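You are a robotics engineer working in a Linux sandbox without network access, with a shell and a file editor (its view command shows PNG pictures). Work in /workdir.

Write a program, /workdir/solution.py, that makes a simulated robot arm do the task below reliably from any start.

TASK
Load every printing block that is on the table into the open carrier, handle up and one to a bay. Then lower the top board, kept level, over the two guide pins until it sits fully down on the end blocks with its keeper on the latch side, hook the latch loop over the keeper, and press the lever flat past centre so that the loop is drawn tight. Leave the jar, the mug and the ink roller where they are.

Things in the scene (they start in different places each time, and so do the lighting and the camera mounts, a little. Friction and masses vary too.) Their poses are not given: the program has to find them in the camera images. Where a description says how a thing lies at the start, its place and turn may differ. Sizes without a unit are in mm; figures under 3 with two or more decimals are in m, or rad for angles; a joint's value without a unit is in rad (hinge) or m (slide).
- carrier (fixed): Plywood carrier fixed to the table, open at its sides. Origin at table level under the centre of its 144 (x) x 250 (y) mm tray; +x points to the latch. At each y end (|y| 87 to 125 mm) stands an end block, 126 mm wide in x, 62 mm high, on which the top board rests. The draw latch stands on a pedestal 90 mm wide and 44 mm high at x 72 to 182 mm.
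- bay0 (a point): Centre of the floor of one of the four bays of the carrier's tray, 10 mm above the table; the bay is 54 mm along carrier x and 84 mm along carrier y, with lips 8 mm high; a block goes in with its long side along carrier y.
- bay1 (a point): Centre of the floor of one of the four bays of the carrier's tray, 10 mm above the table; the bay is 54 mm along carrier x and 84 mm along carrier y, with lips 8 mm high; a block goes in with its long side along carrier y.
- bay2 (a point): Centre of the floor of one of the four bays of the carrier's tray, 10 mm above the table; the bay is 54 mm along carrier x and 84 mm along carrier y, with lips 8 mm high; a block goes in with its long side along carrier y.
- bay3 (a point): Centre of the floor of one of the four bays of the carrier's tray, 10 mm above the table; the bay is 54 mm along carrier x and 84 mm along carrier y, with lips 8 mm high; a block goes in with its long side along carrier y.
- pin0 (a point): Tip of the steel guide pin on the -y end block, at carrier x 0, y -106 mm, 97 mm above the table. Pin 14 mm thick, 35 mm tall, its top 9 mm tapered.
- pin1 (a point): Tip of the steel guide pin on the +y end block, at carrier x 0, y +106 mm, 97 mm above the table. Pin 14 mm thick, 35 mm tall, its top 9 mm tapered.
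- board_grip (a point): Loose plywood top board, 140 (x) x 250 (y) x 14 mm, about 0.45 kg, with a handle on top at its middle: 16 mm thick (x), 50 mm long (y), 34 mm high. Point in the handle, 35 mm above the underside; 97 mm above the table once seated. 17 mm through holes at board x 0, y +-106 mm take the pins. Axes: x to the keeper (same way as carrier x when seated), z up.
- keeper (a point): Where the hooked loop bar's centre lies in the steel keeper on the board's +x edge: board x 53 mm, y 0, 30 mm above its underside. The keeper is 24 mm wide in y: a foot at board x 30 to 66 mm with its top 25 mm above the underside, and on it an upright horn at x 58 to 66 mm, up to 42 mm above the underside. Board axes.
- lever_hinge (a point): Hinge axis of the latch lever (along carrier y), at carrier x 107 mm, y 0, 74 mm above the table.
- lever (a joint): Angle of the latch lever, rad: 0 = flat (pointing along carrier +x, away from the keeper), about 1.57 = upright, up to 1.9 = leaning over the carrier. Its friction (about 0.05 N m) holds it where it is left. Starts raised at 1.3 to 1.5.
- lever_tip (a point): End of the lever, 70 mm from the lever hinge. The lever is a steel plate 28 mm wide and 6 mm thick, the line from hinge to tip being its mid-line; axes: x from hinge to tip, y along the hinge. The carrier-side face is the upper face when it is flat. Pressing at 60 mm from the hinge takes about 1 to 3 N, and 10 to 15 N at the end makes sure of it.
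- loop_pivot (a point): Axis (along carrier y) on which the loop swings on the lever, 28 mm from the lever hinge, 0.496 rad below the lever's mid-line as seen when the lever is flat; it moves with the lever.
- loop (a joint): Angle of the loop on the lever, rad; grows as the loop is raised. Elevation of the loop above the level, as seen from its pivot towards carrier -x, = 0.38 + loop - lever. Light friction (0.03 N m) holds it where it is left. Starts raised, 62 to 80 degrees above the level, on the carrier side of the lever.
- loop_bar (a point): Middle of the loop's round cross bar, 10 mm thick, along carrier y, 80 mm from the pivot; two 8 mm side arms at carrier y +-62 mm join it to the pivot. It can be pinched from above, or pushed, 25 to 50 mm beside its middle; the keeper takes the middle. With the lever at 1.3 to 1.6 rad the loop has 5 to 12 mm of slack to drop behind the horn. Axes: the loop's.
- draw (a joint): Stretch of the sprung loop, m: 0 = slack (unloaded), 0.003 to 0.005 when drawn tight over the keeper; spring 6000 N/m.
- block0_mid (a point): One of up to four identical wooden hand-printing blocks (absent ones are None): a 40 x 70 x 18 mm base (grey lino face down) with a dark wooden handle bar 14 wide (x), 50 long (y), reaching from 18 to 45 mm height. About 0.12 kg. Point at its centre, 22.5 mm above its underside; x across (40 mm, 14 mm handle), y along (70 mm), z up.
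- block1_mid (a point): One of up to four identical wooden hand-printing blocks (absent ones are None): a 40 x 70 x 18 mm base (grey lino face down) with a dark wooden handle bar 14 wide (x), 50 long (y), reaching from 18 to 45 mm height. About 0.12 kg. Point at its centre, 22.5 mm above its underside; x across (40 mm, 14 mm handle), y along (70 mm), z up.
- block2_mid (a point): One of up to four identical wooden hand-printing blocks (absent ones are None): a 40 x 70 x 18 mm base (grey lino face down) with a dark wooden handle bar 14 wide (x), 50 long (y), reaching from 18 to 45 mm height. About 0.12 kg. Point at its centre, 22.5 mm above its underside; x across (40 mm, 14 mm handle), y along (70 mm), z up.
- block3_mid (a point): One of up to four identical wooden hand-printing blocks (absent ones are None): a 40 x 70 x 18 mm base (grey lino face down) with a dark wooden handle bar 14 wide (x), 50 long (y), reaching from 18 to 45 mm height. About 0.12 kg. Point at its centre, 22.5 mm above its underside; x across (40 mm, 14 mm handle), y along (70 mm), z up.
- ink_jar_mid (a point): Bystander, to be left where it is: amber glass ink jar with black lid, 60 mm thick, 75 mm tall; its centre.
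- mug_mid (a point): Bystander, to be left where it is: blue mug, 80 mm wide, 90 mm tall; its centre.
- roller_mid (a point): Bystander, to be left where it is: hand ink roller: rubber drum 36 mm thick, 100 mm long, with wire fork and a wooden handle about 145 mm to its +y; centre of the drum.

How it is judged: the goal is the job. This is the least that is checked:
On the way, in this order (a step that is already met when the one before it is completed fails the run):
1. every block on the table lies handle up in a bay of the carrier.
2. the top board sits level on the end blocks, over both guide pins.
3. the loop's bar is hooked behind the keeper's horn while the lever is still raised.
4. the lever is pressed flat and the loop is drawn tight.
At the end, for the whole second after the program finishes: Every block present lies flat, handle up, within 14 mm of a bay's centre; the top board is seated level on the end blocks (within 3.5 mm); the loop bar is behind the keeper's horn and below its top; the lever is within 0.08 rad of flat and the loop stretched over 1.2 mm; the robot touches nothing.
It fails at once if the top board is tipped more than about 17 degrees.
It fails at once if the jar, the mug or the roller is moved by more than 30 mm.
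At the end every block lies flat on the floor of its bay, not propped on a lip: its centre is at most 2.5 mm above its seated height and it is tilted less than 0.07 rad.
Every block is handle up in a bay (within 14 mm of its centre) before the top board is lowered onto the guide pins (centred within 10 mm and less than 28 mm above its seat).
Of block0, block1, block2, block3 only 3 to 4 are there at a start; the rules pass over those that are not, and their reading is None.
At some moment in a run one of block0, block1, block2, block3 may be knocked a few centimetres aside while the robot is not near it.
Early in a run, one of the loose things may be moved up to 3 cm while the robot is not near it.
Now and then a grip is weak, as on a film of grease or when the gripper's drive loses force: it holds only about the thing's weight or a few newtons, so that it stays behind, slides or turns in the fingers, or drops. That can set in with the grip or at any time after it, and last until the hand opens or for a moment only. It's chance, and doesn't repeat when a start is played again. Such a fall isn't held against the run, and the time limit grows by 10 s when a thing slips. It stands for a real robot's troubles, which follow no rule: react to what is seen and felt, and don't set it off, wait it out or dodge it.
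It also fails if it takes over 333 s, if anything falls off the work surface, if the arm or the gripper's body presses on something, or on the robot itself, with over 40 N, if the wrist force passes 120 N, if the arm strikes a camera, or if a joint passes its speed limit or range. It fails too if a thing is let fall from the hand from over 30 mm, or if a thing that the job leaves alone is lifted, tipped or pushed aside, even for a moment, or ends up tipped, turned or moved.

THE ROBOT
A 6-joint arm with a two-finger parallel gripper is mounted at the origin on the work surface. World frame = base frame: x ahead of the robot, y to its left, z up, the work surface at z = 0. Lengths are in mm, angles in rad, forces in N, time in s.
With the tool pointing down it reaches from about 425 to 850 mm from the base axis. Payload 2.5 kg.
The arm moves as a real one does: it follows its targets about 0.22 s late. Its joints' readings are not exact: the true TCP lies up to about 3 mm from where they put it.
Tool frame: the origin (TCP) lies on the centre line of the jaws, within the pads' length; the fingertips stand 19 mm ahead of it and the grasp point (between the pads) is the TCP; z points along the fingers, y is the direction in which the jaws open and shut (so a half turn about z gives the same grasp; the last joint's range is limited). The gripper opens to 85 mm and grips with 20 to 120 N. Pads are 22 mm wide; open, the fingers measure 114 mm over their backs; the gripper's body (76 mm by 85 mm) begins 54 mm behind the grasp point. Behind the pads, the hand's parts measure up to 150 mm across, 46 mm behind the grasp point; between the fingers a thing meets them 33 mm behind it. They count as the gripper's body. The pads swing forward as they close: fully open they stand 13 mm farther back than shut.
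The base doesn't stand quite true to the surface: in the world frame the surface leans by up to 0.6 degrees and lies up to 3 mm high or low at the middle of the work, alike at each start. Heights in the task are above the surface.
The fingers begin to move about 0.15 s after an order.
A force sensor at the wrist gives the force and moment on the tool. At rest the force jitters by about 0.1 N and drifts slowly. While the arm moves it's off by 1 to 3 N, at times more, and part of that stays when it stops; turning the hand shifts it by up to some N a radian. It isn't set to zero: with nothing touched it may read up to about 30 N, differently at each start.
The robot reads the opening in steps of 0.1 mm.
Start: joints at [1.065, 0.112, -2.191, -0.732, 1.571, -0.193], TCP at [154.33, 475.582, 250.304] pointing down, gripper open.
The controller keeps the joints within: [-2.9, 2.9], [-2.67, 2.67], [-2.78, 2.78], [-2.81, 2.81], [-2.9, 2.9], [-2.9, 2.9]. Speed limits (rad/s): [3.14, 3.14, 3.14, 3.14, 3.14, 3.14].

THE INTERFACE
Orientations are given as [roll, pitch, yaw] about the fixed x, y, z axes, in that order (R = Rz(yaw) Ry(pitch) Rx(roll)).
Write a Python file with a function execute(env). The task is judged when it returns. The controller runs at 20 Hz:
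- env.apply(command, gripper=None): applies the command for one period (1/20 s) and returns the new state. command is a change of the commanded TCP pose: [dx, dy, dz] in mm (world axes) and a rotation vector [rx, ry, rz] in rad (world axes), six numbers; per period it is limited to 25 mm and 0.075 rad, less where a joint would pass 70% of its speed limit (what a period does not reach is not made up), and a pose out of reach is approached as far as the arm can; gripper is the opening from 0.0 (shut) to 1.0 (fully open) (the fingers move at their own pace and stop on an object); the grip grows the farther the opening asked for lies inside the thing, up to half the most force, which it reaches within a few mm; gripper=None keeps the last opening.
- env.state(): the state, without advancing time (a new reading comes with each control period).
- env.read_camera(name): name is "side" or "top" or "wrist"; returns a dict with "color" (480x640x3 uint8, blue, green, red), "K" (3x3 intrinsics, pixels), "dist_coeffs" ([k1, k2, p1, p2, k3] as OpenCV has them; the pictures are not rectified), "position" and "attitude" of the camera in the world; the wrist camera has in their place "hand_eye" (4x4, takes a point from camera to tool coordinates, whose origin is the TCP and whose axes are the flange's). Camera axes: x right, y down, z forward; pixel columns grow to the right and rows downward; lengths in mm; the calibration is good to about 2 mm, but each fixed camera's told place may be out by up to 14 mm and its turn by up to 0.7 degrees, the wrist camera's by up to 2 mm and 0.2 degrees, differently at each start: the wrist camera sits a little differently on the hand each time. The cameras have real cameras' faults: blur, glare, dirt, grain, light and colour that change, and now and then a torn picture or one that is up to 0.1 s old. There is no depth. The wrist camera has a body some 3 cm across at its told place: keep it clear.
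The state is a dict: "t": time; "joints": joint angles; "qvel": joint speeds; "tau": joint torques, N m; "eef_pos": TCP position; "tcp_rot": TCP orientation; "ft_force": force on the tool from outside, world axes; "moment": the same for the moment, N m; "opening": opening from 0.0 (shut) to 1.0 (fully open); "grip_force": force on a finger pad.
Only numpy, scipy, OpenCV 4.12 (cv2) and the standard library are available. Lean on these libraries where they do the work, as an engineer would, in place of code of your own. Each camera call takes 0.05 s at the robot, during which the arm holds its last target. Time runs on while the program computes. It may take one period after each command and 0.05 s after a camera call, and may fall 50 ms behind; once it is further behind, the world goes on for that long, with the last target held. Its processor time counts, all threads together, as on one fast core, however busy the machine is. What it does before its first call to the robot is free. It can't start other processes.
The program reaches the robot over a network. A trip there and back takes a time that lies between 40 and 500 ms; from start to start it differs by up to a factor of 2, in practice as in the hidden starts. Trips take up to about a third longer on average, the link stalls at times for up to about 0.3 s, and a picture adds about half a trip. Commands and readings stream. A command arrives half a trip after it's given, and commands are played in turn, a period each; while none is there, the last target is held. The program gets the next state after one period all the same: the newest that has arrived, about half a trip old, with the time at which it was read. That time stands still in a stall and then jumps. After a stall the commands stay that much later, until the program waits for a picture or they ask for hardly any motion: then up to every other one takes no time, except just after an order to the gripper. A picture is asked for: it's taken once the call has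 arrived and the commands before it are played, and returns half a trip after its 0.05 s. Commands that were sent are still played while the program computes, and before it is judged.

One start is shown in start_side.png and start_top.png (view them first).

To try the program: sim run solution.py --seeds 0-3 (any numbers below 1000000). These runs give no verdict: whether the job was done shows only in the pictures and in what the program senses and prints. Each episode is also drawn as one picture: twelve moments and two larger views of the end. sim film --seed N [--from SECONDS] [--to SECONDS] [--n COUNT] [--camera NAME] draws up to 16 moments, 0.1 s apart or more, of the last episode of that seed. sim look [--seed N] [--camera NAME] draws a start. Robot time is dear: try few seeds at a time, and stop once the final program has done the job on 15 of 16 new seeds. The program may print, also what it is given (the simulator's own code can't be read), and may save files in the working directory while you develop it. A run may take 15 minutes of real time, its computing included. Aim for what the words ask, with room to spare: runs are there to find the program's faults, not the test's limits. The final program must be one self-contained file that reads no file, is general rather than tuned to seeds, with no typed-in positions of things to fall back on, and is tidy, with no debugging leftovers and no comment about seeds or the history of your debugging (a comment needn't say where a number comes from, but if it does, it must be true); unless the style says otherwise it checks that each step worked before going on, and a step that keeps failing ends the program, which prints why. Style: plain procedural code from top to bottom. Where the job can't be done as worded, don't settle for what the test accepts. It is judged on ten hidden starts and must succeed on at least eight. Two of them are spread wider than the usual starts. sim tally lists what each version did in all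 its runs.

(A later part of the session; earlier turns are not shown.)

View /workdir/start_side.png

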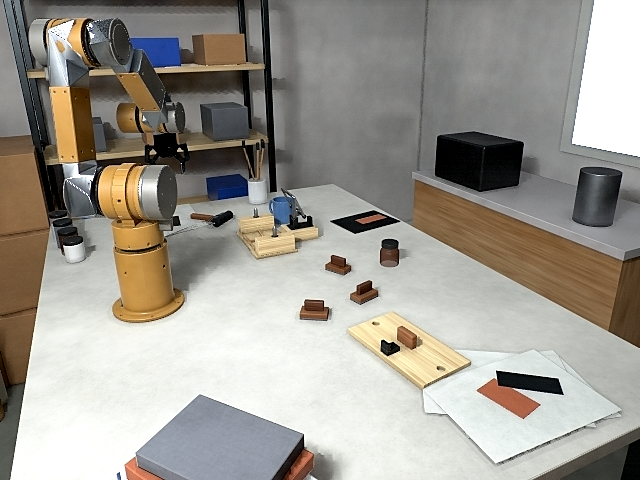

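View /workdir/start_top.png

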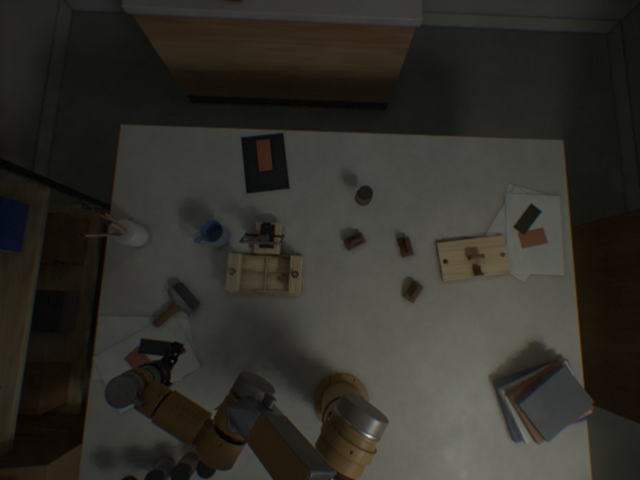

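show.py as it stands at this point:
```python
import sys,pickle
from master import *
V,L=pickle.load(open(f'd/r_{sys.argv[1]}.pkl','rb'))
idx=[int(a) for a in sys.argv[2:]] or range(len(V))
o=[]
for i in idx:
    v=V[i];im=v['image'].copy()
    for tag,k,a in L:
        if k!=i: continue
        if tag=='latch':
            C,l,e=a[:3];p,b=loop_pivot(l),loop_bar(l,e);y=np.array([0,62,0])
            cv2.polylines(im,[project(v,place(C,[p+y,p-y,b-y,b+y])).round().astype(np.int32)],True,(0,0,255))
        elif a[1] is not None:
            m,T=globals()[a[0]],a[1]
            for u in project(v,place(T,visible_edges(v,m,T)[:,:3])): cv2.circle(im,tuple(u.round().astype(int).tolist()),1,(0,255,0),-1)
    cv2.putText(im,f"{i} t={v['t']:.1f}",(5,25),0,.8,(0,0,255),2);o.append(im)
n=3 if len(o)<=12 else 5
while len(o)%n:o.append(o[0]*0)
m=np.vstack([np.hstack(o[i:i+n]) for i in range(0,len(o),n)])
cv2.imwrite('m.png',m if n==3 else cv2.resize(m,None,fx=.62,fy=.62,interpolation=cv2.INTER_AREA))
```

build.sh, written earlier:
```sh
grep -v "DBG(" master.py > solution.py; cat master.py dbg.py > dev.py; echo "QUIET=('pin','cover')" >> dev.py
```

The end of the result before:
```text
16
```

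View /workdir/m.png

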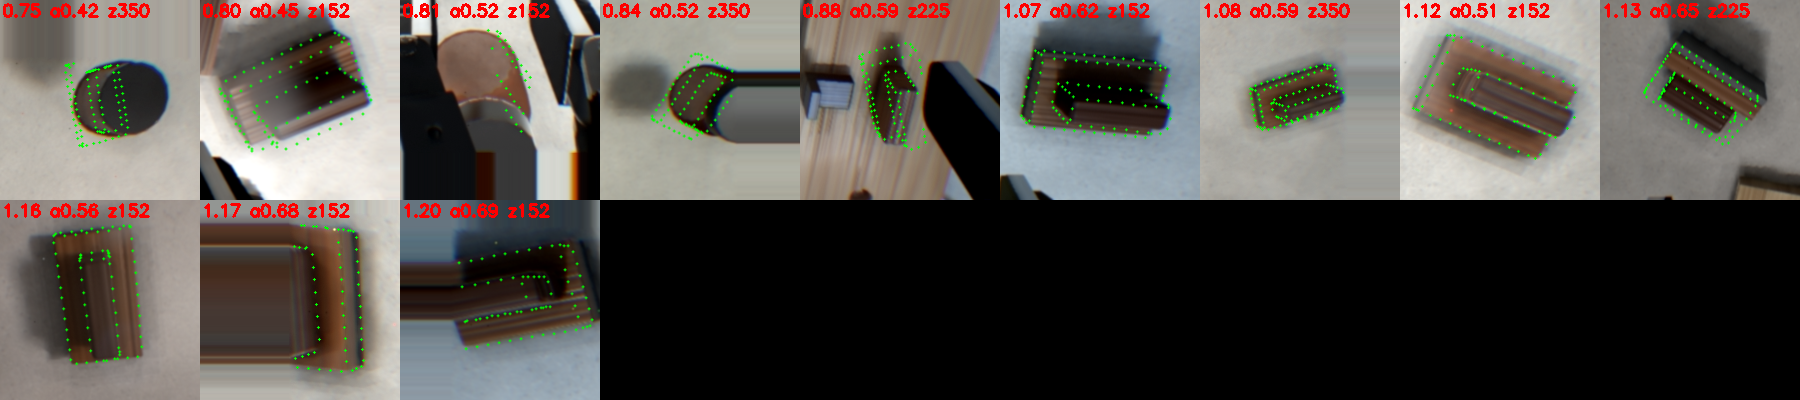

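```bash
cd /workdir && sh build.sh && awk 'length>120{print FILENAME": "FNR": "length}' solution.py; sim run solution.py --seeds 104-107 2>&1 | tee o2.txt; sim tally | tail -2
```

```text
seed 104: ran (164.94 s, 5.88 s of it while the program computed)
  peaks (forces smoothed over 0.04 s; joint_speed as a share of its limit): {'wrist_N': 32.59, 'joint_speed': 0.32}
  printed:
      28.4 s  block set in the bay at (30, 45)
      49.1 s  block set in the bay at (-30, 45)
      72.9 s  block set in the bay at (30, -45)
      94.0 s  block set in the bay at (-30, -45)
      96.1 s  4 blocks loaded
     108.4 s  the top board slipped from the hand
     136.6 s  top board seated
     140.3 s  lever at 1.42 rad, loop at 1.29 rad
     152.2 s  lever at 1.36 rad, loop at -0.02 rad
     163.3 s  lever at -0.04 rad, loop drawn
     163.3 s  latch closed: done
seed 105: ran (162.08 s, 6.06 s of it while the program computed)
  peaks (forces smoothed over 0.04 s; joint_speed as a share of its limit): {'wrist_N': 34.54, 'joint_speed': 0.36}
  printed:
      34.0 s  block set in the bay at (30, 45)
      54.0 s  block set in the bay at (-30, 45)
      77.9 s  block set in the bay at (30, -45)
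      98.6 s  block set in the bay at (-30, -45)
     100.8 s  4 blocks loaded
     134.4 s  top board seated
     138.1 s  lever at 1.40 rad, loop at 1.23 rad
     149.7 s  lever at 1.38 rad, loop at -0.05 rad
     160.5 s  lever at -0.04 rad, loop drawn
     160.5 s  latch closed: done
seed 106: ran (169.22 s, 8.11 s of it while the program computed)
  peaks (forces smoothed over 0.04 s; joint_speed as a share of its limit): {'wrist_N': 26.72, 'joint_speed': 0.32}
  printed:
      31.0 s  block set in the bay at (30, 45)
      39.4 s  a block did not reach its bay
      58.2 s  block set in the bay at (-30, 45)
      84.7 s  block set in the bay at (30, -45)
     104.0 s  block set in the bay at (-30, -45)
     106.3 s  4 blocks loaded
     140.7 s  top board seated
     144.5 s  lever at 1.52 rad, loop at 1.09 rad
     156.2 s  lever at 1.46 rad, loop at -0.05 rad
     167.6 s  lever at -0.04 rad, loop drawn
     167.6 s  latch closed: done
seed 107: ran (165.32 s, 7.4 s of it while the program computed)
  peaks (forces smoothed over 0.04 s; joint_speed as a share of its limit): {'wrist_N': 28.3, 'joint_speed': 0.38}
  printed:
      30.7 s  block set in the bay at (30, 45)
      52.2 s  block set in the bay at (-30, 45)
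      70.9 s  block set in the bay at (30, -45)
     103.0 s  block set in the bay at (-30, -45)
     105.3 s  4 blocks loaded
     137.7 s  top board seated
     141.4 s  lever at 1.42 rad, loop at 1.30 rad
     153.2 s  lever at 1.36 rad, loop at -0.06 rad
     163.7 s  lever at -0.04 rad, loop drawn
     163.7 s  latch closed: done
seed 104 drawn, picture: /workdir/pics/film_28_104.png
seed 105 drawn, picture: /workdir/pics/film_28_105.png
seed 106 drawn, picture: /workdir/pics/film_28_106.png
seed 107 drawn, picture: /workdir/pics/film_28_107.png
4 run
version 11, dev.py: 4 runs, on seeds 100-103; peak wrist force 47 N, highest fall 69 mm, largest shift of a thing to be left alone 0 mm
version 12, solution.py as it stands: 4 runs, on seeds 104-107; peak wrist force 34 N, highest fall 0 mm, largest shift of a thing to be left alone 0 mm
```

```bash
cd /workdir && sim run solution.py --seeds 108-111 2>&1 | tee o3.txt; sim tally | tail -1; cat > ends.py <<'E'
import cv2,numpy as np,sys,glob,os
o=[]
for s in sys.argv[1:]:
    f=max(glob.glob(f'pics/film_*_{s}.png'),key=os.path.getmtime); im=cv2.imread(f)[675:].copy()
    cv2.putText(im,s,(500,40),0,1.2,(0,0,255),3); o.append(cv2.resize(im,None,fx=.8,fy=.8,interpolation=cv2.INTER_AREA))
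if len(o)%2:o.append(o[0]*0)
cv2.imwrite('m.png',np.vstack([np.hstack(o[i:i+2]) for i in range(0,len(o),2)]))
E
python3 ends.py 104 105 106 107 108 109 110 111
```

View /workdir/m.png

```text
seed 108: ran (154.52 s, 5.71 s of it while the program computed)
  peaks (forces smoothed over 0.04 s; joint_speed as a share of its limit): {'wrist_N': 34.23, 'joint_speed': 0.32}
  printed:
      29.0 s  block set in the bay at (30, 45)
      50.4 s  block set in the bay at (-30, 45)
      71.8 s  block set in the bay at (30, -45)
      92.1 s  block set in the bay at (-30, -45)
      94.3 s  4 blocks loaded
     127.3 s  top board seated
     131.2 s  lever at 1.38 rad, loop at 1.33 rad
     142.6 s  lever at 1.34 rad, loop at -0.02 rad
     152.9 s  lever at -0.04 rad, loop drawn
     152.9 s  latch closed: done
seed 109: ran (165.71 s, 7.05 s of it while the program computed)
  peaks (forces smoothed over 0.04 s; joint_speed as a share of its limit): {'wrist_N': 39.78, 'joint_speed': 0.34}
  printed:
      29.6 s  block set in the bay at (30, 45)
      54.2 s  block set in the bay at (-30, 45)
      84.5 s  block set in the bay at (30, -45)
     104.0 s  block set in the bay at (-30, -45)
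     106.2 s  4 blocks loaded
     138.3 s  top board seated
     142.1 s  lever at 1.48 rad, loop at 1.18 rad
     153.4 s  lever at 1.36 rad, loop at -0.02 rad
     164.1 s  lever at -0.04 rad, loop drawn
     164.1 s  latch closed: done
seed 110: ran (162.67 s, 6.24 s of it while the program computed)
  peaks (forces smoothed over 0.04 s; joint_speed as a share of its limit): {'wrist_N': 30.43, 'joint_speed': 0.34}
  printed:
      39.1 s  block set in the bay at (30, 45)
      59.9 s  block set in the bay at (-30, 45)
      84.0 s  block set in the bay at (30, -45)
     100.6 s  3 blocks loaded
     133.6 s  top board seated
     137.5 s  lever at 1.42 rad, loop at 1.32 rad
     149.9 s  lever at 1.36 rad, loop at -0.03 rad
     161.0 s  lever at -0.04 rad, loop drawn
     161.0 s  latch closed: done
seed 111: ran (170.03 s, 7.97 s of it while the program computed)
  peaks (forces smoothed over 0.04 s; joint_speed as a share of its limit): {'wrist_N': 32.2, 'joint_speed': 0.33}
  printed:
      33.9 s  block set in the bay at (30, 45)
      52.5 s  block set in the bay at (-30, 45)
      73.1 s  block set in the bay at (30, -45)
     106.1 s  block set in the bay at (-30, -45)
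     108.4 s  4 blocks loaded
     141.2 s  top board seated
     145.2 s  lever at 1.48 rad, loop at 1.14 rad
     157.0 s  lever at 1.44 rad, loop at -0.05 rad
     168.4 s  lever at -0.04 rad, loop drawn
     168.4 s  latch closed: done
seed 108 drawn, picture: /workdir/pics/film_32_108.png
seed 109 drawn, picture: /workdir/pics/film_32_109.png
seed 110 drawn, picture: /workdir/pics/film_32_110.png
seed 111 drawn, picture: /workdir/pics/film_32_111.png
4 run
version 12, solution.py as it stands: 8 runs, on seeds 104-111; peak wrist force 40 N, highest fall 0 mm, largest shift of a thing to be left alone 0 mm
```

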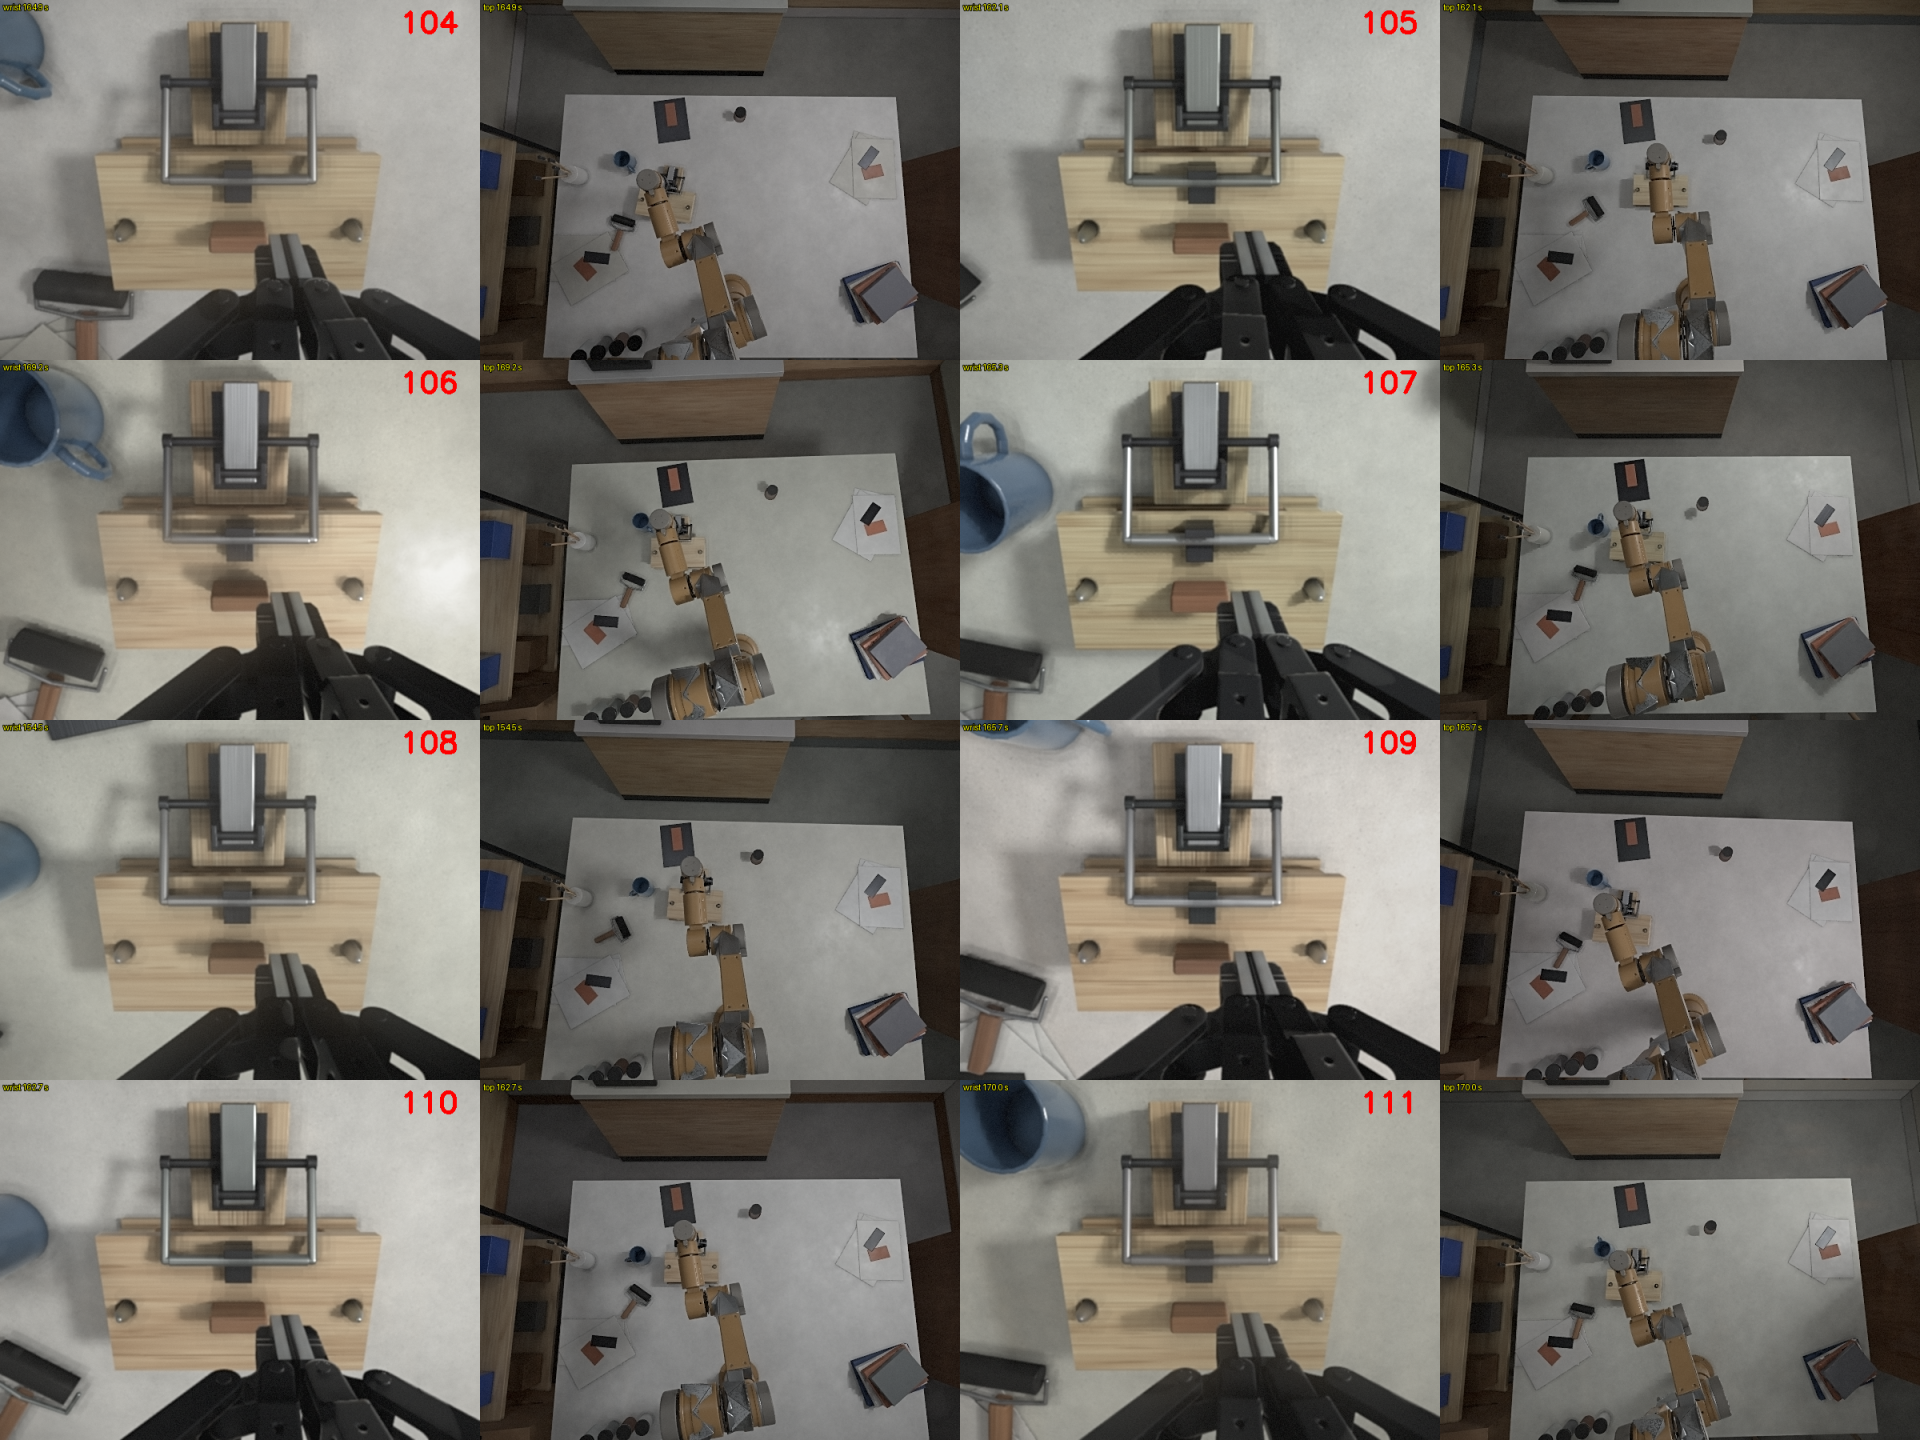

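```bash
cd /workdir && python3 - <<'E'
import pickle,numpy as np
for tag in ('79637','62818','64827','70284'):
    S=pickle.load(open(f'd/r_{tag}.s','rb'))
    t=np.array([s[0]['t'] for s in S]);F=np.array([s[0]['ft_force'] for s in S]);P=np.array([s[0]['eef_pos'] for s in S])
    n=np.linalg.norm(F-np.median(F,0),axis=1); print(tag)
    for _ in range(5):
        i=n.argmax(); print('  ',round(t[i],1),n[i].round(1),(F[i]-np.median(F,0)).round(1),P[i].round(),round(S[i][0]['opening']*85,1)); n[abs(t-t[i])<3]=0
E
```

```text
79637
   164.6 30.7 [-22.2  -0.1  21.2] [694.  66.  99.] 0.0
   50.5 16.7 [-6.4 -1.  15.4] [520. 135.  56.] 12.7
   136.1 12.0 [-7.7  0.5  9.2] [543.  89. 106.] 14.8
   153.4 11.1 [-4.6 -0.4 10. ] [576.  48. 119.] 0.0
   100.9 9.9 [-3.6  0.1  9.2] [507.  53.  57.] 12.5
62818
   121.3 27.9 [-15.6  -7.3  21.9] [471. 293. 107.] 14.8
   148.9 26.9 [-18.   -6.8  18.7] [622. 301. 100.] 0.0
   68.6 17.6 [-6.  -2.  16.4] [503. 248.  56.] 12.7
   46.0 14.2 [-4.8 -2.3 13.1] [437. 335.  57.] 12.7
   138.3 11.9 [-4.5 -2.6 10.7] [513. 260. 120.] 0.0
64827
   122.0 48.4 [-25.4 -13.7  38.8] [412. 279. 104.] 15.0
   149.5 38.1 [-25.   -8.6  27.4] [565. 266. 100.] 0.0
   71.6 19.3 [-7.1 -2.5 17.8] [437. 231.  55.] 12.8
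   28.8 18.9 [-6.2 -3.9 17.5] [444. 321.  54.] 12.8
   51.4 17.8 [-5.3 -4.  16.5] [384. 326.  56.] 12.7
70284
   173.7 38.9 [-24.5 -10.1  28.5] [557. 300. 100.] 0.0
   145.7 30.2 [-15.7  -5.8  25.1] [406. 277. 109.] 14.8
   50.9 21.9 [-6.1 -4.3 20.6] [368. 314.  56.] 12.7
   109.6 21.9 [-7.4 -2.6 20.4] [383. 224.  56.] 12.7
   74.2 16.9 [-5.2 -1.9 15.9] [442. 234.  56.] 12.7
```

```bash
cd /workdir && sim run solution.py --seeds 112-115 2>&1 | tee o4.txt; sim tally | tail -1
```

```text
seed 112: ran (153.99 s, 5.78 s of it while the program computed)
  peaks (forces smoothed over 0.04 s; joint_speed as a share of its limit): {'wrist_N': 27.34, 'joint_speed': 0.32}
  printed:
      28.9 s  block set in the bay at (30, 45)
      49.7 s  block set in the bay at (-30, 45)
      73.2 s  block set in the bay at (30, -45)
      91.1 s  block set in the bay at (-30, -45)
      93.2 s  4 blocks loaded
     125.6 s  top board seated
     129.4 s  lever at 1.40 rad, loop at 1.30 rad
     141.3 s  lever at 1.34 rad, loop at -0.05 rad
     152.4 s  lever at -0.04 rad, loop drawn
     152.4 s  latch closed: done
seed 113: ran (167.57 s, 5.04 s of it while the program computed)
  peaks (forces smoothed over 0.04 s; joint_speed as a share of its limit): {'wrist_N': 39.62, 'joint_speed': 0.34}
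  printed:
      30.2 s  block set in the bay at (30, 45)
      52.8 s  block set in the bay at (-30, 45)
      79.5 s  block set in the bay at (30, -45)
     103.6 s  3 blocks loaded
     137.6 s  top board seated
     142.2 s  lever at 1.46 rad, loop at 1.29 rad
     154.5 s  lever at 1.34 rad, loop at -0.03 rad
     165.9 s  lever at -0.04 rad, loop drawn
     165.9 s  latch closed: done
seed 114: ran (156.14 s, 6.42 s of it while the program computed)
  peaks (forces smoothed over 0.04 s; joint_speed as a share of its limit): {'wrist_N': 32.58, 'joint_speed': 0.35}
  printed:
      30.4 s  block set in the bay at (30, 45)
      52.7 s  block set in the bay at (-30, 45)
      76.7 s  block set in the bay at (30, -45)
      95.4 s  block set in the bay at (-30, -45)
      97.6 s  4 blocks loaded
     129.8 s  top board seated
     133.6 s  lever at 1.38 rad, loop at 1.24 rad
     144.3 s  lever at 1.36 rad, loop at -0.03 rad
     154.5 s  lever at -0.04 rad, loop drawn
     154.5 s  latch closed: done
seed 115: ran (178.6 s, 6.02 s of it while the program computed)
  peaks (forces smoothed over 0.04 s; joint_speed as a share of its limit): {'wrist_N': 27.92, 'joint_speed': 0.34}
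  printed:
      36.6 s  block set in the bay at (30, 45)
      54.0 s  block set in the bay at (-30, 45)
      72.7 s  block set in the bay at (30, -45)
      87.7 s  3 blocks loaded
     120.6 s  top board seated
     124.4 s  lever at 1.38 rad, loop at 1.29 rad
     134.9 s  lever at 1.24 rad, loop at 0.01 rad
     144.5 s  lever at -0.04 rad, loop drawn
     151.4 s  lever at -0.04 rad, loop drawn
     158.3 s  lever at -0.04 rad, loop drawn
     165.3 s  lever at -0.04 rad, loop drawn
     172.3 s  lever at -0.04 rad, loop drawn
     177.1 s  stopped: the latch keeps failing to close
seed 112 drawn, picture: /workdir/pics/film_36_112.png
seed 113 drawn, picture: /workdir/pics/film_36_113.png
seed 114 drawn, picture: /workdir/pics/film_36_114.png
seed 115 drawn, picture: /workdir/pics/film_36_115.png
4 run
version 12, solution.py as it stands: 12 runs, on seeds 104-115; peak wrist force 40 N, highest fall 0 mm, largest shift of a thing to be left alone 0 mm
```

```bash
cd /workdir && python3 ends.py 112 113 114 115; cp m.png m1.png; sim film --seed 115 --from 136 --to 150 --n 16 --camera wrist; grep -h press o1.txt
```

View /workdir/m1.png

```text
picture: /workdir/pics/part_7_115.png
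       164.2 press  True 73.35 [-10.34  -0.28   9.94]
       148.7 press  True 73.65 [-9.55 -3.37  9.88]
       148.9 press  True 75.59 [-8.98 -3.22  9.27]
       173.2 press  True 73.42 [-9.25 -3.48 10.8 ]
```

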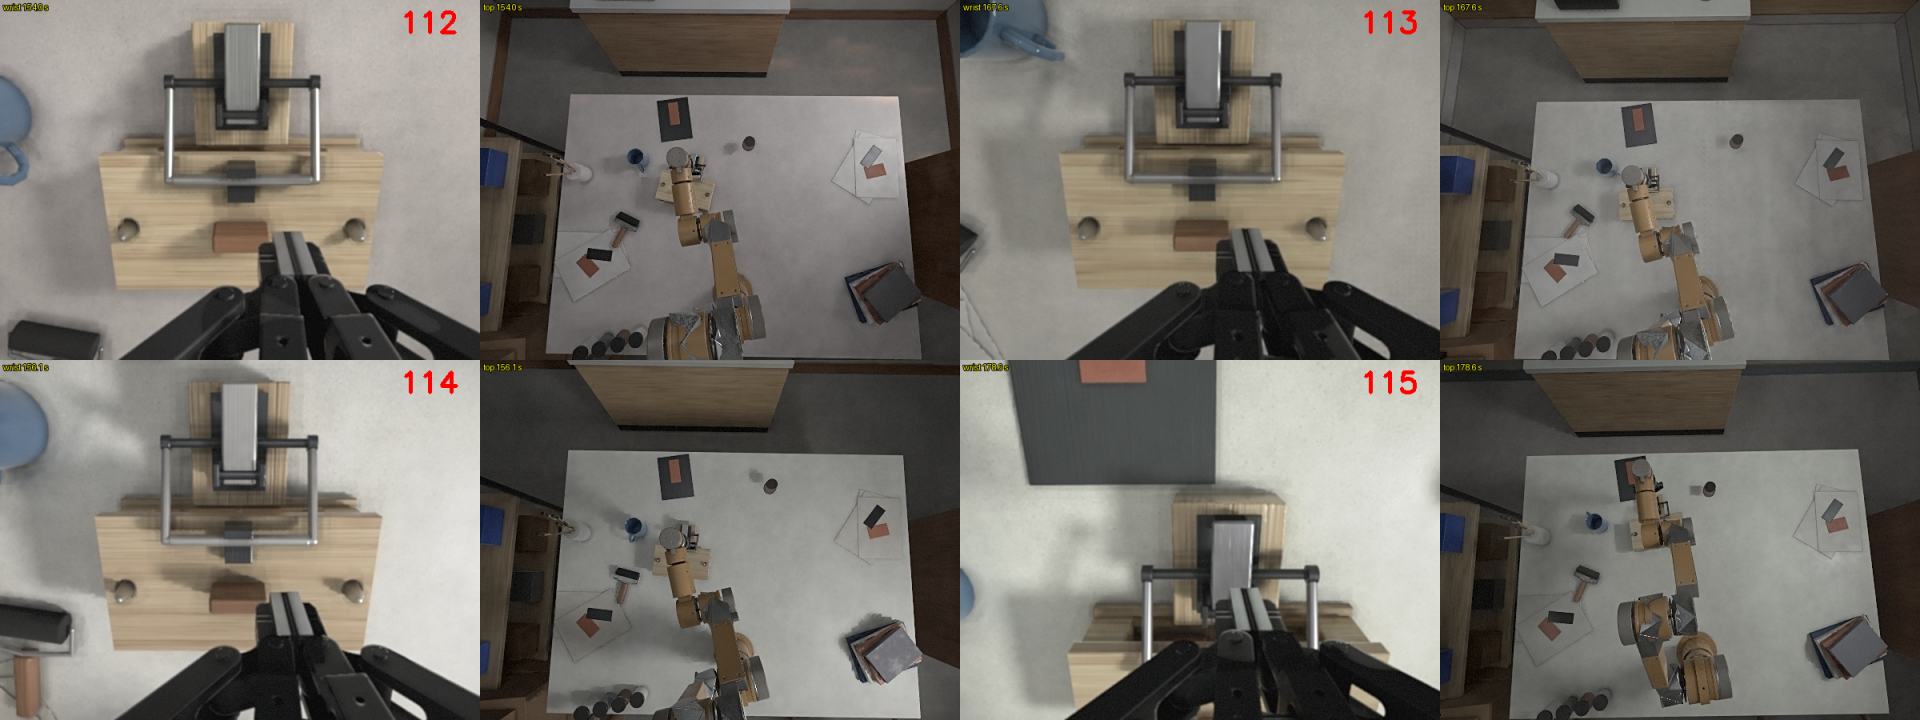

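```bash
cd /workdir && sim run dev.py --seeds 115 > o5.txt 2>&1; cut -c1-200 o5.txt
```

View /workdir/pics/part_7_115.png

```text
seed 115: ran (147.33 s, 5.37 s of it while the program computed)
  peaks (forces smoothed over 0.04 s; joint_speed as a share of its limit): {'wrist_N': 25.01, 'joint_speed': 0.34}
  printed:
       6.4 carrier [1] [558.99 166.87   0.44   8.53  -0.02  -0.1 ] 0.62
       8.4 carrier [2] [558.96 166.94   0.45   8.48   0.    -0.15] 0.58
       11.8 found [3] [701.59  32.2   -2.55   8.04  -0.14   0.05] 1.66
       11.8 grasp  [ 701.49   32.14   41.45  -81.96    0.   -180.  ] 32.0 14 0
       28.2 in_hand [4] [ 581.71  212.24  107.61 -171.76    0.21   -0.51] 1.17 1.56 [ 0.82  3.57 -0.41 -0.25  0.21 -0.5 ]
       33.2 set  -2.74 [-2.35  0.27  8.35]
       36.7 bay [5] [582.4  216.05   9.63   9.23  -0.05   0.06] 1.53 [ 0.43  0.12 -0.82  0.75 -0.05  0.06] 1.0 0.0
      36.7 s  block set in the bay at (30, 45)
       39.9 found [6] [ 485.09 -142.12   -3.57    0.77    0.04   -0.05] 1.67
       39.9 grasp  [ 485.12 -142.07   40.43   90.77    0.    180.  ] 32.0 14 0
       47.1 in_hand [7] [ 522.18  207.13  107.48 -171.32   -0.06    0.4 ] 1.35 1.39 [ 0.44 -0.25 -0.52  0.19 -0.05  0.39]
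       51.3 set  -3.11 [-3.14 -1.   10.  ]
       54.5 bay [8] [515.37 206.87   9.81   8.37   0.06   0.01] 1.65 [-7.22  0.92 -0.64 -0.11  0.06  0.01] 0.85 0.05
      54.5 s  block set in the bay at (-30, 45)
       58.0 found [9] [616.55 -84.13  -3.29 106.81   0.13   0.06] 1.55
       58.0 found [9] [632.62 -79.12  -1.59 107.27   0.12   0.01] 0.96
       58.0 grasp  [616.56 -84.02  40.71  16.81   0.   180.  ] 32.0 14 0
       65.7 in_hand [10] [ 594.76  124.17  107.35 -171.33   -0.66   -0.56] 1.48 1.56 [ 0.89  2.51 -0.65  0.18 -0.66 -0.56]
       70.2 set  -2.88 [-2.35  0.07  7.37]
       73.7 bay [11] [589.59 125.05  10.56   8.82  -0.04  -0.04] 1.7 [-5.88 -0.95  0.11  0.34 -0.04 -0.04] 0.87 0.0
      73.7 s  block set in the bay at (30, -45)
      88.9 s  3 blocks loaded
       94.7 top board [17] [ 559.64 -427.3    -1.1   178.8    -0.13   -0.11] 0.72
       94.7 off  [ -86.99 -587.84  -63.55  170.32   -0.13   -0.11]
       107.1 in_hand [18] [559.11 164.7  120.4    8.56  -0.05   0.47] 0.62 [-0.17 -2.21 -0.05  0.08 -0.05  0.47]
       118.5 short  0.29
       121.8 top board [19] [560.38 167.58  61.7    8.41  -0.1    0.1 ] 0.74
       121.8 off  [ 1.5   0.42 -0.75 -0.07 -0.1   0.1 ]
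     121.8 s  top board seated
       125.6 latch [20] [560.   169.01  -0.04   8.48   0.     0.  ] 1.36 1.29 False 0.75 0.62 [ 1.33  1.89 61.02 -0.23 -0.45  0.44]
     125.6 s  lever at 1.36 rad, loop at 1.29 rad
       133.8 hook  True 95.49 [-3.49 -0.46  5.51]
       136.0 latch [21] [560.28 169.08   0.18   8.48   0.     0.  ] 1.18 0.04 False 0.7 0.62 [ 1.62  1.92 61.45 -0.3  -0.4   0.69]
     136.0 s  lever at 1.18 rad, loop at 0.04 rad
       143.1 press  True 77.33 [-11.66  -2.06  10.58]
       145.6 latch [22] [560.42 169.3    0.17   8.48   0.     0.  ] -0.04 0.39 True 0.64 0.59 [ 1.79  2.12 61.45 -0.34 -0.49  0.76]
     145.6 s  lever at -0.04 rad, loop drawn
     145.6 s  latch closed: done
    saved 46698.0
seed 115 drawn, picture: /workdir/pics/film_37_115.png
1 run
```

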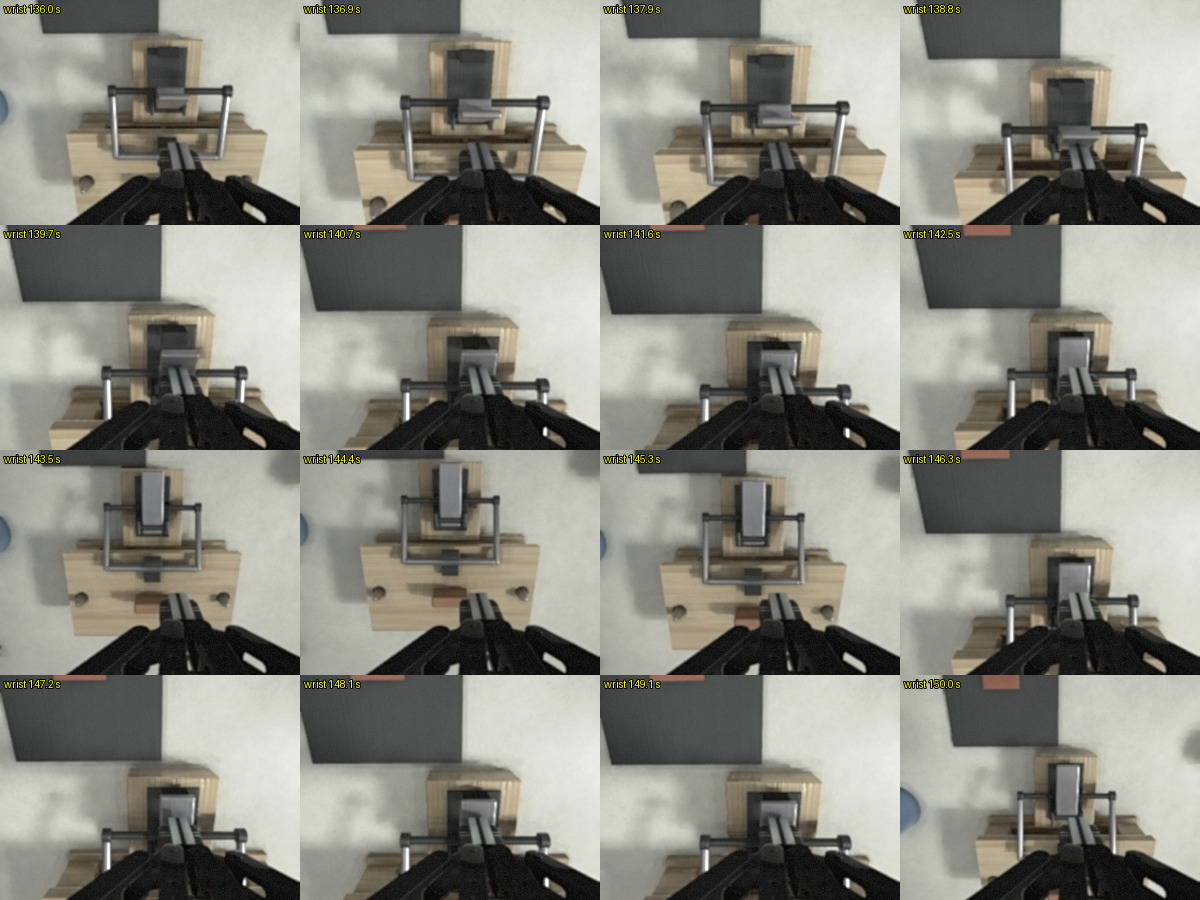

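```bash
cd /workdir && python3 st.py 46698 50.3 54 2 | cut -c1-200; echo; python3 st.py 46698 11.8 28.2 8 | cut -c1-200; python3 show.py 46698 4 5 7 8 10 11; cat st.py
```

View /workdir/m.png

```text
50.33 [520.8 206.8  54.2] [520.9 206.8  52.6] [ 0.3 -0.1 -0.9] 13.5 27.9 
50.42 [520.8 206.8  53.8] [520.9 206.8  52.2] [ 0.3 -0.5 -0.8] 13.5 27.9 
50.52 [520.8 206.8  53.5] [520.9 206.8  51.8] [ 0.3 -0.2 -0.9] 13.5 27.9 
50.62 [520.8 206.8  53.1] [520.9 206.8  51.4] [ 0.  -0.4 -0.9] 13.5 27.9 
50.73 [520.8 206.8  52.7] [520.9 206.8  51. ] [-0.1 -0.3 -0.7] 13.5 27.9 
50.83 [520.8 206.8  52.2] [520.9 206.8  50.6] [-0.1 -0.4 -1.2] 13.5 27.9 
50.92 [520.8 206.8  51.9] [520.9 206.8  50.2] [-0.3 -0.3 -1.1] 13.5 27.9 
51.02 [521.  206.9  51.7] [520.9 206.8  49.8] [-0.4 -0.5  0.3] 13.5 28.1 
51.09 [521.2 206.9  51.6] [520.9 206.8  49.4] [-1.2 -0.4  2. ] 13.5 28.3 
51.19 [521.3 207.   51.4] [520.9 206.8  49. ] [-1.1 -0.7  2.9] 13.5 28.6 
51.33 [521.7 207.   51.3] [521.5 207.   51.4] [-3.4 -0.6  8.2] 13.5 29.8 
51.37 [521.8 207.1  51.3] [521.5 207.   51.4] [-3.8 -0.7  8.8] 13.5 28.6 32.0
51.43 [522.  207.1  51.3] [521.5 207.   51.4] [-4.3 -1.1 10.5] 13.5 28.3 
51.52 [522.2 207.2  51.3] [521.5 207.   51.4] [-5.  -1.3 12.6] 13.6 28.4 
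51.62 [522.3 207.2  51.3] [521.5 207.   51.4] [-4.4 -1.2 11.9] 13.6 28.0 
51.72 [522.6 207.2  51.2] [521.5 207.   51.4] [ 1.9 -0.   3.8] 19.5 1.4 
51.83 [521.7 207.1  50.4] [521.5 207.   51.4] [0.5 0.2 0.7] 31.9 0.2 
51.92 [521.7 207.   50.6] [521.5 207.   57.3] [ 0.4 -0.1  0.5] 32.0 0.0 
52.02 [521.8 207.   51.1] [521.5 207.   69.5] [ 0.6 -0.4  0.5] 32.0 0.0 
52.10 [521.6 207.1  51.2] [521.5 207.   79.7] [ 0.1 -0.2  0.1] 32.0 0.0 
52.17 [521.4 206.9  51.5] [521.5 207.   82.3] [ 0.4 -0.5 -0.1] 32.0 0.0 
52.33 [521.  206.8  59.2] [521.5 207.   88.7] [0.1 0.2 0.4] 32.0 0.0 
52.42 [521.9 207.1  68.7] [521.5 207.   99.7] [ 0.  -0.2  0.1] 32.0 0.0 
52.51 [522.6 207.2  75.9] [521.5 207.  113.1] [0.5 0.1 0.3] 32.0 0.0 
52.62 [521.6 207.   79.5] [521.5 207.  127.1] [ 0.1 -0.7  0. ] 32.0 0.0 
52.73 [521.  206.8  83.3] [521.5 207.  139.6] [-0.3 -0.5 -1. ] 32.0 0.0 
52.82 [521.  206.8  90.1] [521.5 207.  148.6] [-0.7 -0.2 -0.3] 32.0 0.0 
52.91 [521.3 206.9  99.9] [521.5 207.  152. ] [ 0.1  0.2 -0. ] 32.0 0.0 
53.02 [520.8 206.8 114.1] [530.6 200.7 157.2] [ 0.5  0.7 -0.3] 32.0 0.0 
53.11 [520.7 206.8 124.7] [539.7 194.4 162.4] [ 0.2 -1.1  0.6] 32.0 0.0 
53.21 [520.9 206.9 136.6] [539.7 194.4 162.4] [0.1 0.4 1.1] 32.0 0.0 
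53.33 [521.2 207.  146.1] [539.7 194.4 162.4] [ 0.  -0.2  1.3] 32.0 0.0 
53.42 [524.2 204.9 150.9] [539.7 194.4 162.4] [-1.   0.3 -0.4] 32.0 0.0 
53.52 [532.2 199.8 156.9] [539.7 194.4 162.4] [ 1.4 -0.8 -0.4] 32.0 0.0 
53.62 [536.6 196.7 160. ] [539.7 194.4 162.4] [-0.1  0.2 -0.1] 32.0 0.0 
53.73 [538.1 195.2 160.9] [539.7 194.4 162.4] [-0.3 -0.2  0.3] 32.0 0.0 
53.83 [538.8 194.7 161.5] [539.7 194.4 162.4] [-0.1 -0.1  0.1] 32.0 0.0 
53.93 [539.2 194.6 161.9] [539.7 194.4 162.4] [-0.2  0.1  0.2] 32.0 0.0 

12.35 [690.  40. 152.] [690.  40. 152.] [-0.2 -0.4  0.1] 32.0 0.0 32.0
12.38 [690.  40. 152.] [690.  40. 152.] [-0.2 -0.4  0.3] 32.0 0.0 
12.77 [690.  40. 152.] [690.3  39.8 152. ] [ 0.  -0.6  0.2] 32.0 0.0 
13.19 [689.9  39.7 151.5] [691.1  39.2 152. ] [-0.2  0.2  0.3] 32.0 0.0 
13.61 [690.9  39.2 151.7] [692.2  38.5 152. ] [ 0.1  0.5 -0.2] 32.0 0.0 
14.01 [692.   38.5 151.8] [693.6  37.6 152. ] [-0.1 -0.2  0.6] 32.0 0.0 
14.38 [693.2  37.6 151.7] [695.1  36.5 152. ] [-0.1 -0.1  0. ] 32.0 0.0 
14.81 [694.8  36.5 151.7] [696.6  35.5 152. ] [0.7 0.7 0.4] 32.0 0.0 
15.19 [696.3  35.5 151.7] [698.1  34.5 152. ] [1.5 0.  0.8] 32.0 0.0 
15.61 [697.8  34.5 151.7] [699.4  33.6 152. ] [-0.   1.1 -0.1] 32.0 0.0 
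16.00 [699.1  33.6 151.6] [700.5  32.8 152. ] [0.5 0.2 0.2] 32.0 0.0 
16.39 [700.2  32.9 151.6] [701.2  32.3 152. ] [ 0.9 -0.8 -0. ] 32.0 0.0 
16.80 [700.9  32.3 151.6] [701.5  32.1 152. ] [ 0.8 -0.3  0.3] 32.0 0.0 
17.19 [701.4  32.1 151.9] [701.5  32.1 152. ] [ 0.3 -0.  -0. ] 32.0 0.0 
17.60 [701.5  32.1 152. ] [701.5  32.1 143.6] [ 0.5 -0.2  0. ] 32.0 0.0 
17.99 [703.4  32.  141.7] [701.5  32.1  71.4] [ 0.4 -0.4  1.5] 32.0 0.0 
18.38 [700.6  32.2  76. ] [701.5  32.1  49.2] [ 1.1  0.6 -0.8] 32.0 0.0 
18.81 [701.3  32.1  49.4] [701.5  32.1  41.4] [ 0.1 -0.1 -0.2] 32.0 0.0 
19.20 [701.7  32.1  42.1] [701.5  32.1  41.4] [ 0.7 -0.3 -0.1] 32.0 0.0 
19.59 [701.5  32.1  41.6] [701.5  32.1  41.4] [0.8 0.1 0.1] 32.0 0.0 0.0
19.99 [701.5  32.1  41.5] [701.5  32.1  41.4] [ 0.8  0.3 -0.2] 19.9 0.0 
20.38 [701.7  32.1  41.7] [701.5  32.1  42.4] [0.4 0.  1.2] 12.9 60.3 
20.80 [700.8  32.2  42.4] [701.5  32.1  97.3] [ 0.5  0.5 -1.8] 12.9 60.2 
21.21 [701.4  32.1  75.2] [701.5  32.1 152.1] [ 0.6  0.8 -2.3] 12.9 60.1 
21.61 [701.7  32.1 138.9] [701.5  32.1 221.2] [ 1.   0.5 -0.5] 12.9 60.2 
22.00 [701.   32.2 186.4] [700.3  33.9 240. ] [ 0.6  0.  -1.8] 12.9 60.1 
22.39 [700.7  32.2 236.4] [694.3  43.2 240. ] [ 0.5  0.  -1.2] 12.9 60.2 
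22.79 [696.4  38.9 239. ] [684.   59.1 240. ] [ 0.7 -0.2 -1.7] 12.9 60.1 
23.20 [687.6  52.6 239.4] [670.5  79.8 240. ] [ 1.5 -0.8 -0.8] 12.9 60.0 
23.60 [675.3  71.7 239.6] [655.  103.6 240. ] [ 0.5  1.4 -0.1] 12.9 60.0 
24.00 [660.6  94.5 239.8] [638.7 128.8 240. ] [ 0.6 -1.  -0.2] 12.9 60.0 
24.33 [647.3 115.1 240. ] [622.5 153.6 240. ] [ 1.8 -0.3 -0.9] 12.9 60.0 
24.81 [627.9 144.9 240.2] [607.6 176.5 240. ] [ 0.3 -0.2 -2.1] 12.9 60.0 
25.19 [613.2 167.6 240.3] [595.2 195.5 240. ] [-0.3 -1.1 -1.1] 12.9 60.0 
25.60 [599.5 188.7 240.4] [586.4 209.1 240. ] [ 0.   0.4 -1.1] 12.9 60.0 
26.00 [589.2 204.4 240.5] [582.2 215.6 240. ] [ 0.1 -0.8 -1.4] 12.9 60.0 
26.40 [583.3 213.7 240.5] [582.  215.9 183. ] [-0.1 -0.1 -0.6] 12.9 60.0 
26.80 [583.4 216.1 216.7] [582.  215.9 152. ] [-0.9 -0.1  0.3] 12.9 60.1 
27.21 [582.3 215.8 155.8] [582.  215.9 152. ] [ 0.1 -0.  -1.3] 12.9 60.0 
27.60 [582.2 216.  152.7] [582.  215.9 152. ] [ 0.4 -0.5 -0.5] 12.9 60.0 
import sys,pickle,numpy as np
np.set_printoptions(precision=1,suppress=True,linewidth=200)
S=pickle.load(open(f'd/r_{sys.argv[1]}.s','rb'));f0=S[0][0]['ft_force']
k=int(sys.argv[4]) if len(sys.argv)>4 else 2
for i,(s,T,g) in enumerate(S):
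    if float(sys.argv[2])<s['t']<float(sys.argv[3]) and (i%k==0 or g is not None): print('%.2f'%s['t'],s['eef_pos'],T[:3,3],s['ft_force']-f0,'%.1f %.1f'%(s['opening']*85,s['grip_force']),g if g is not None else '')
```

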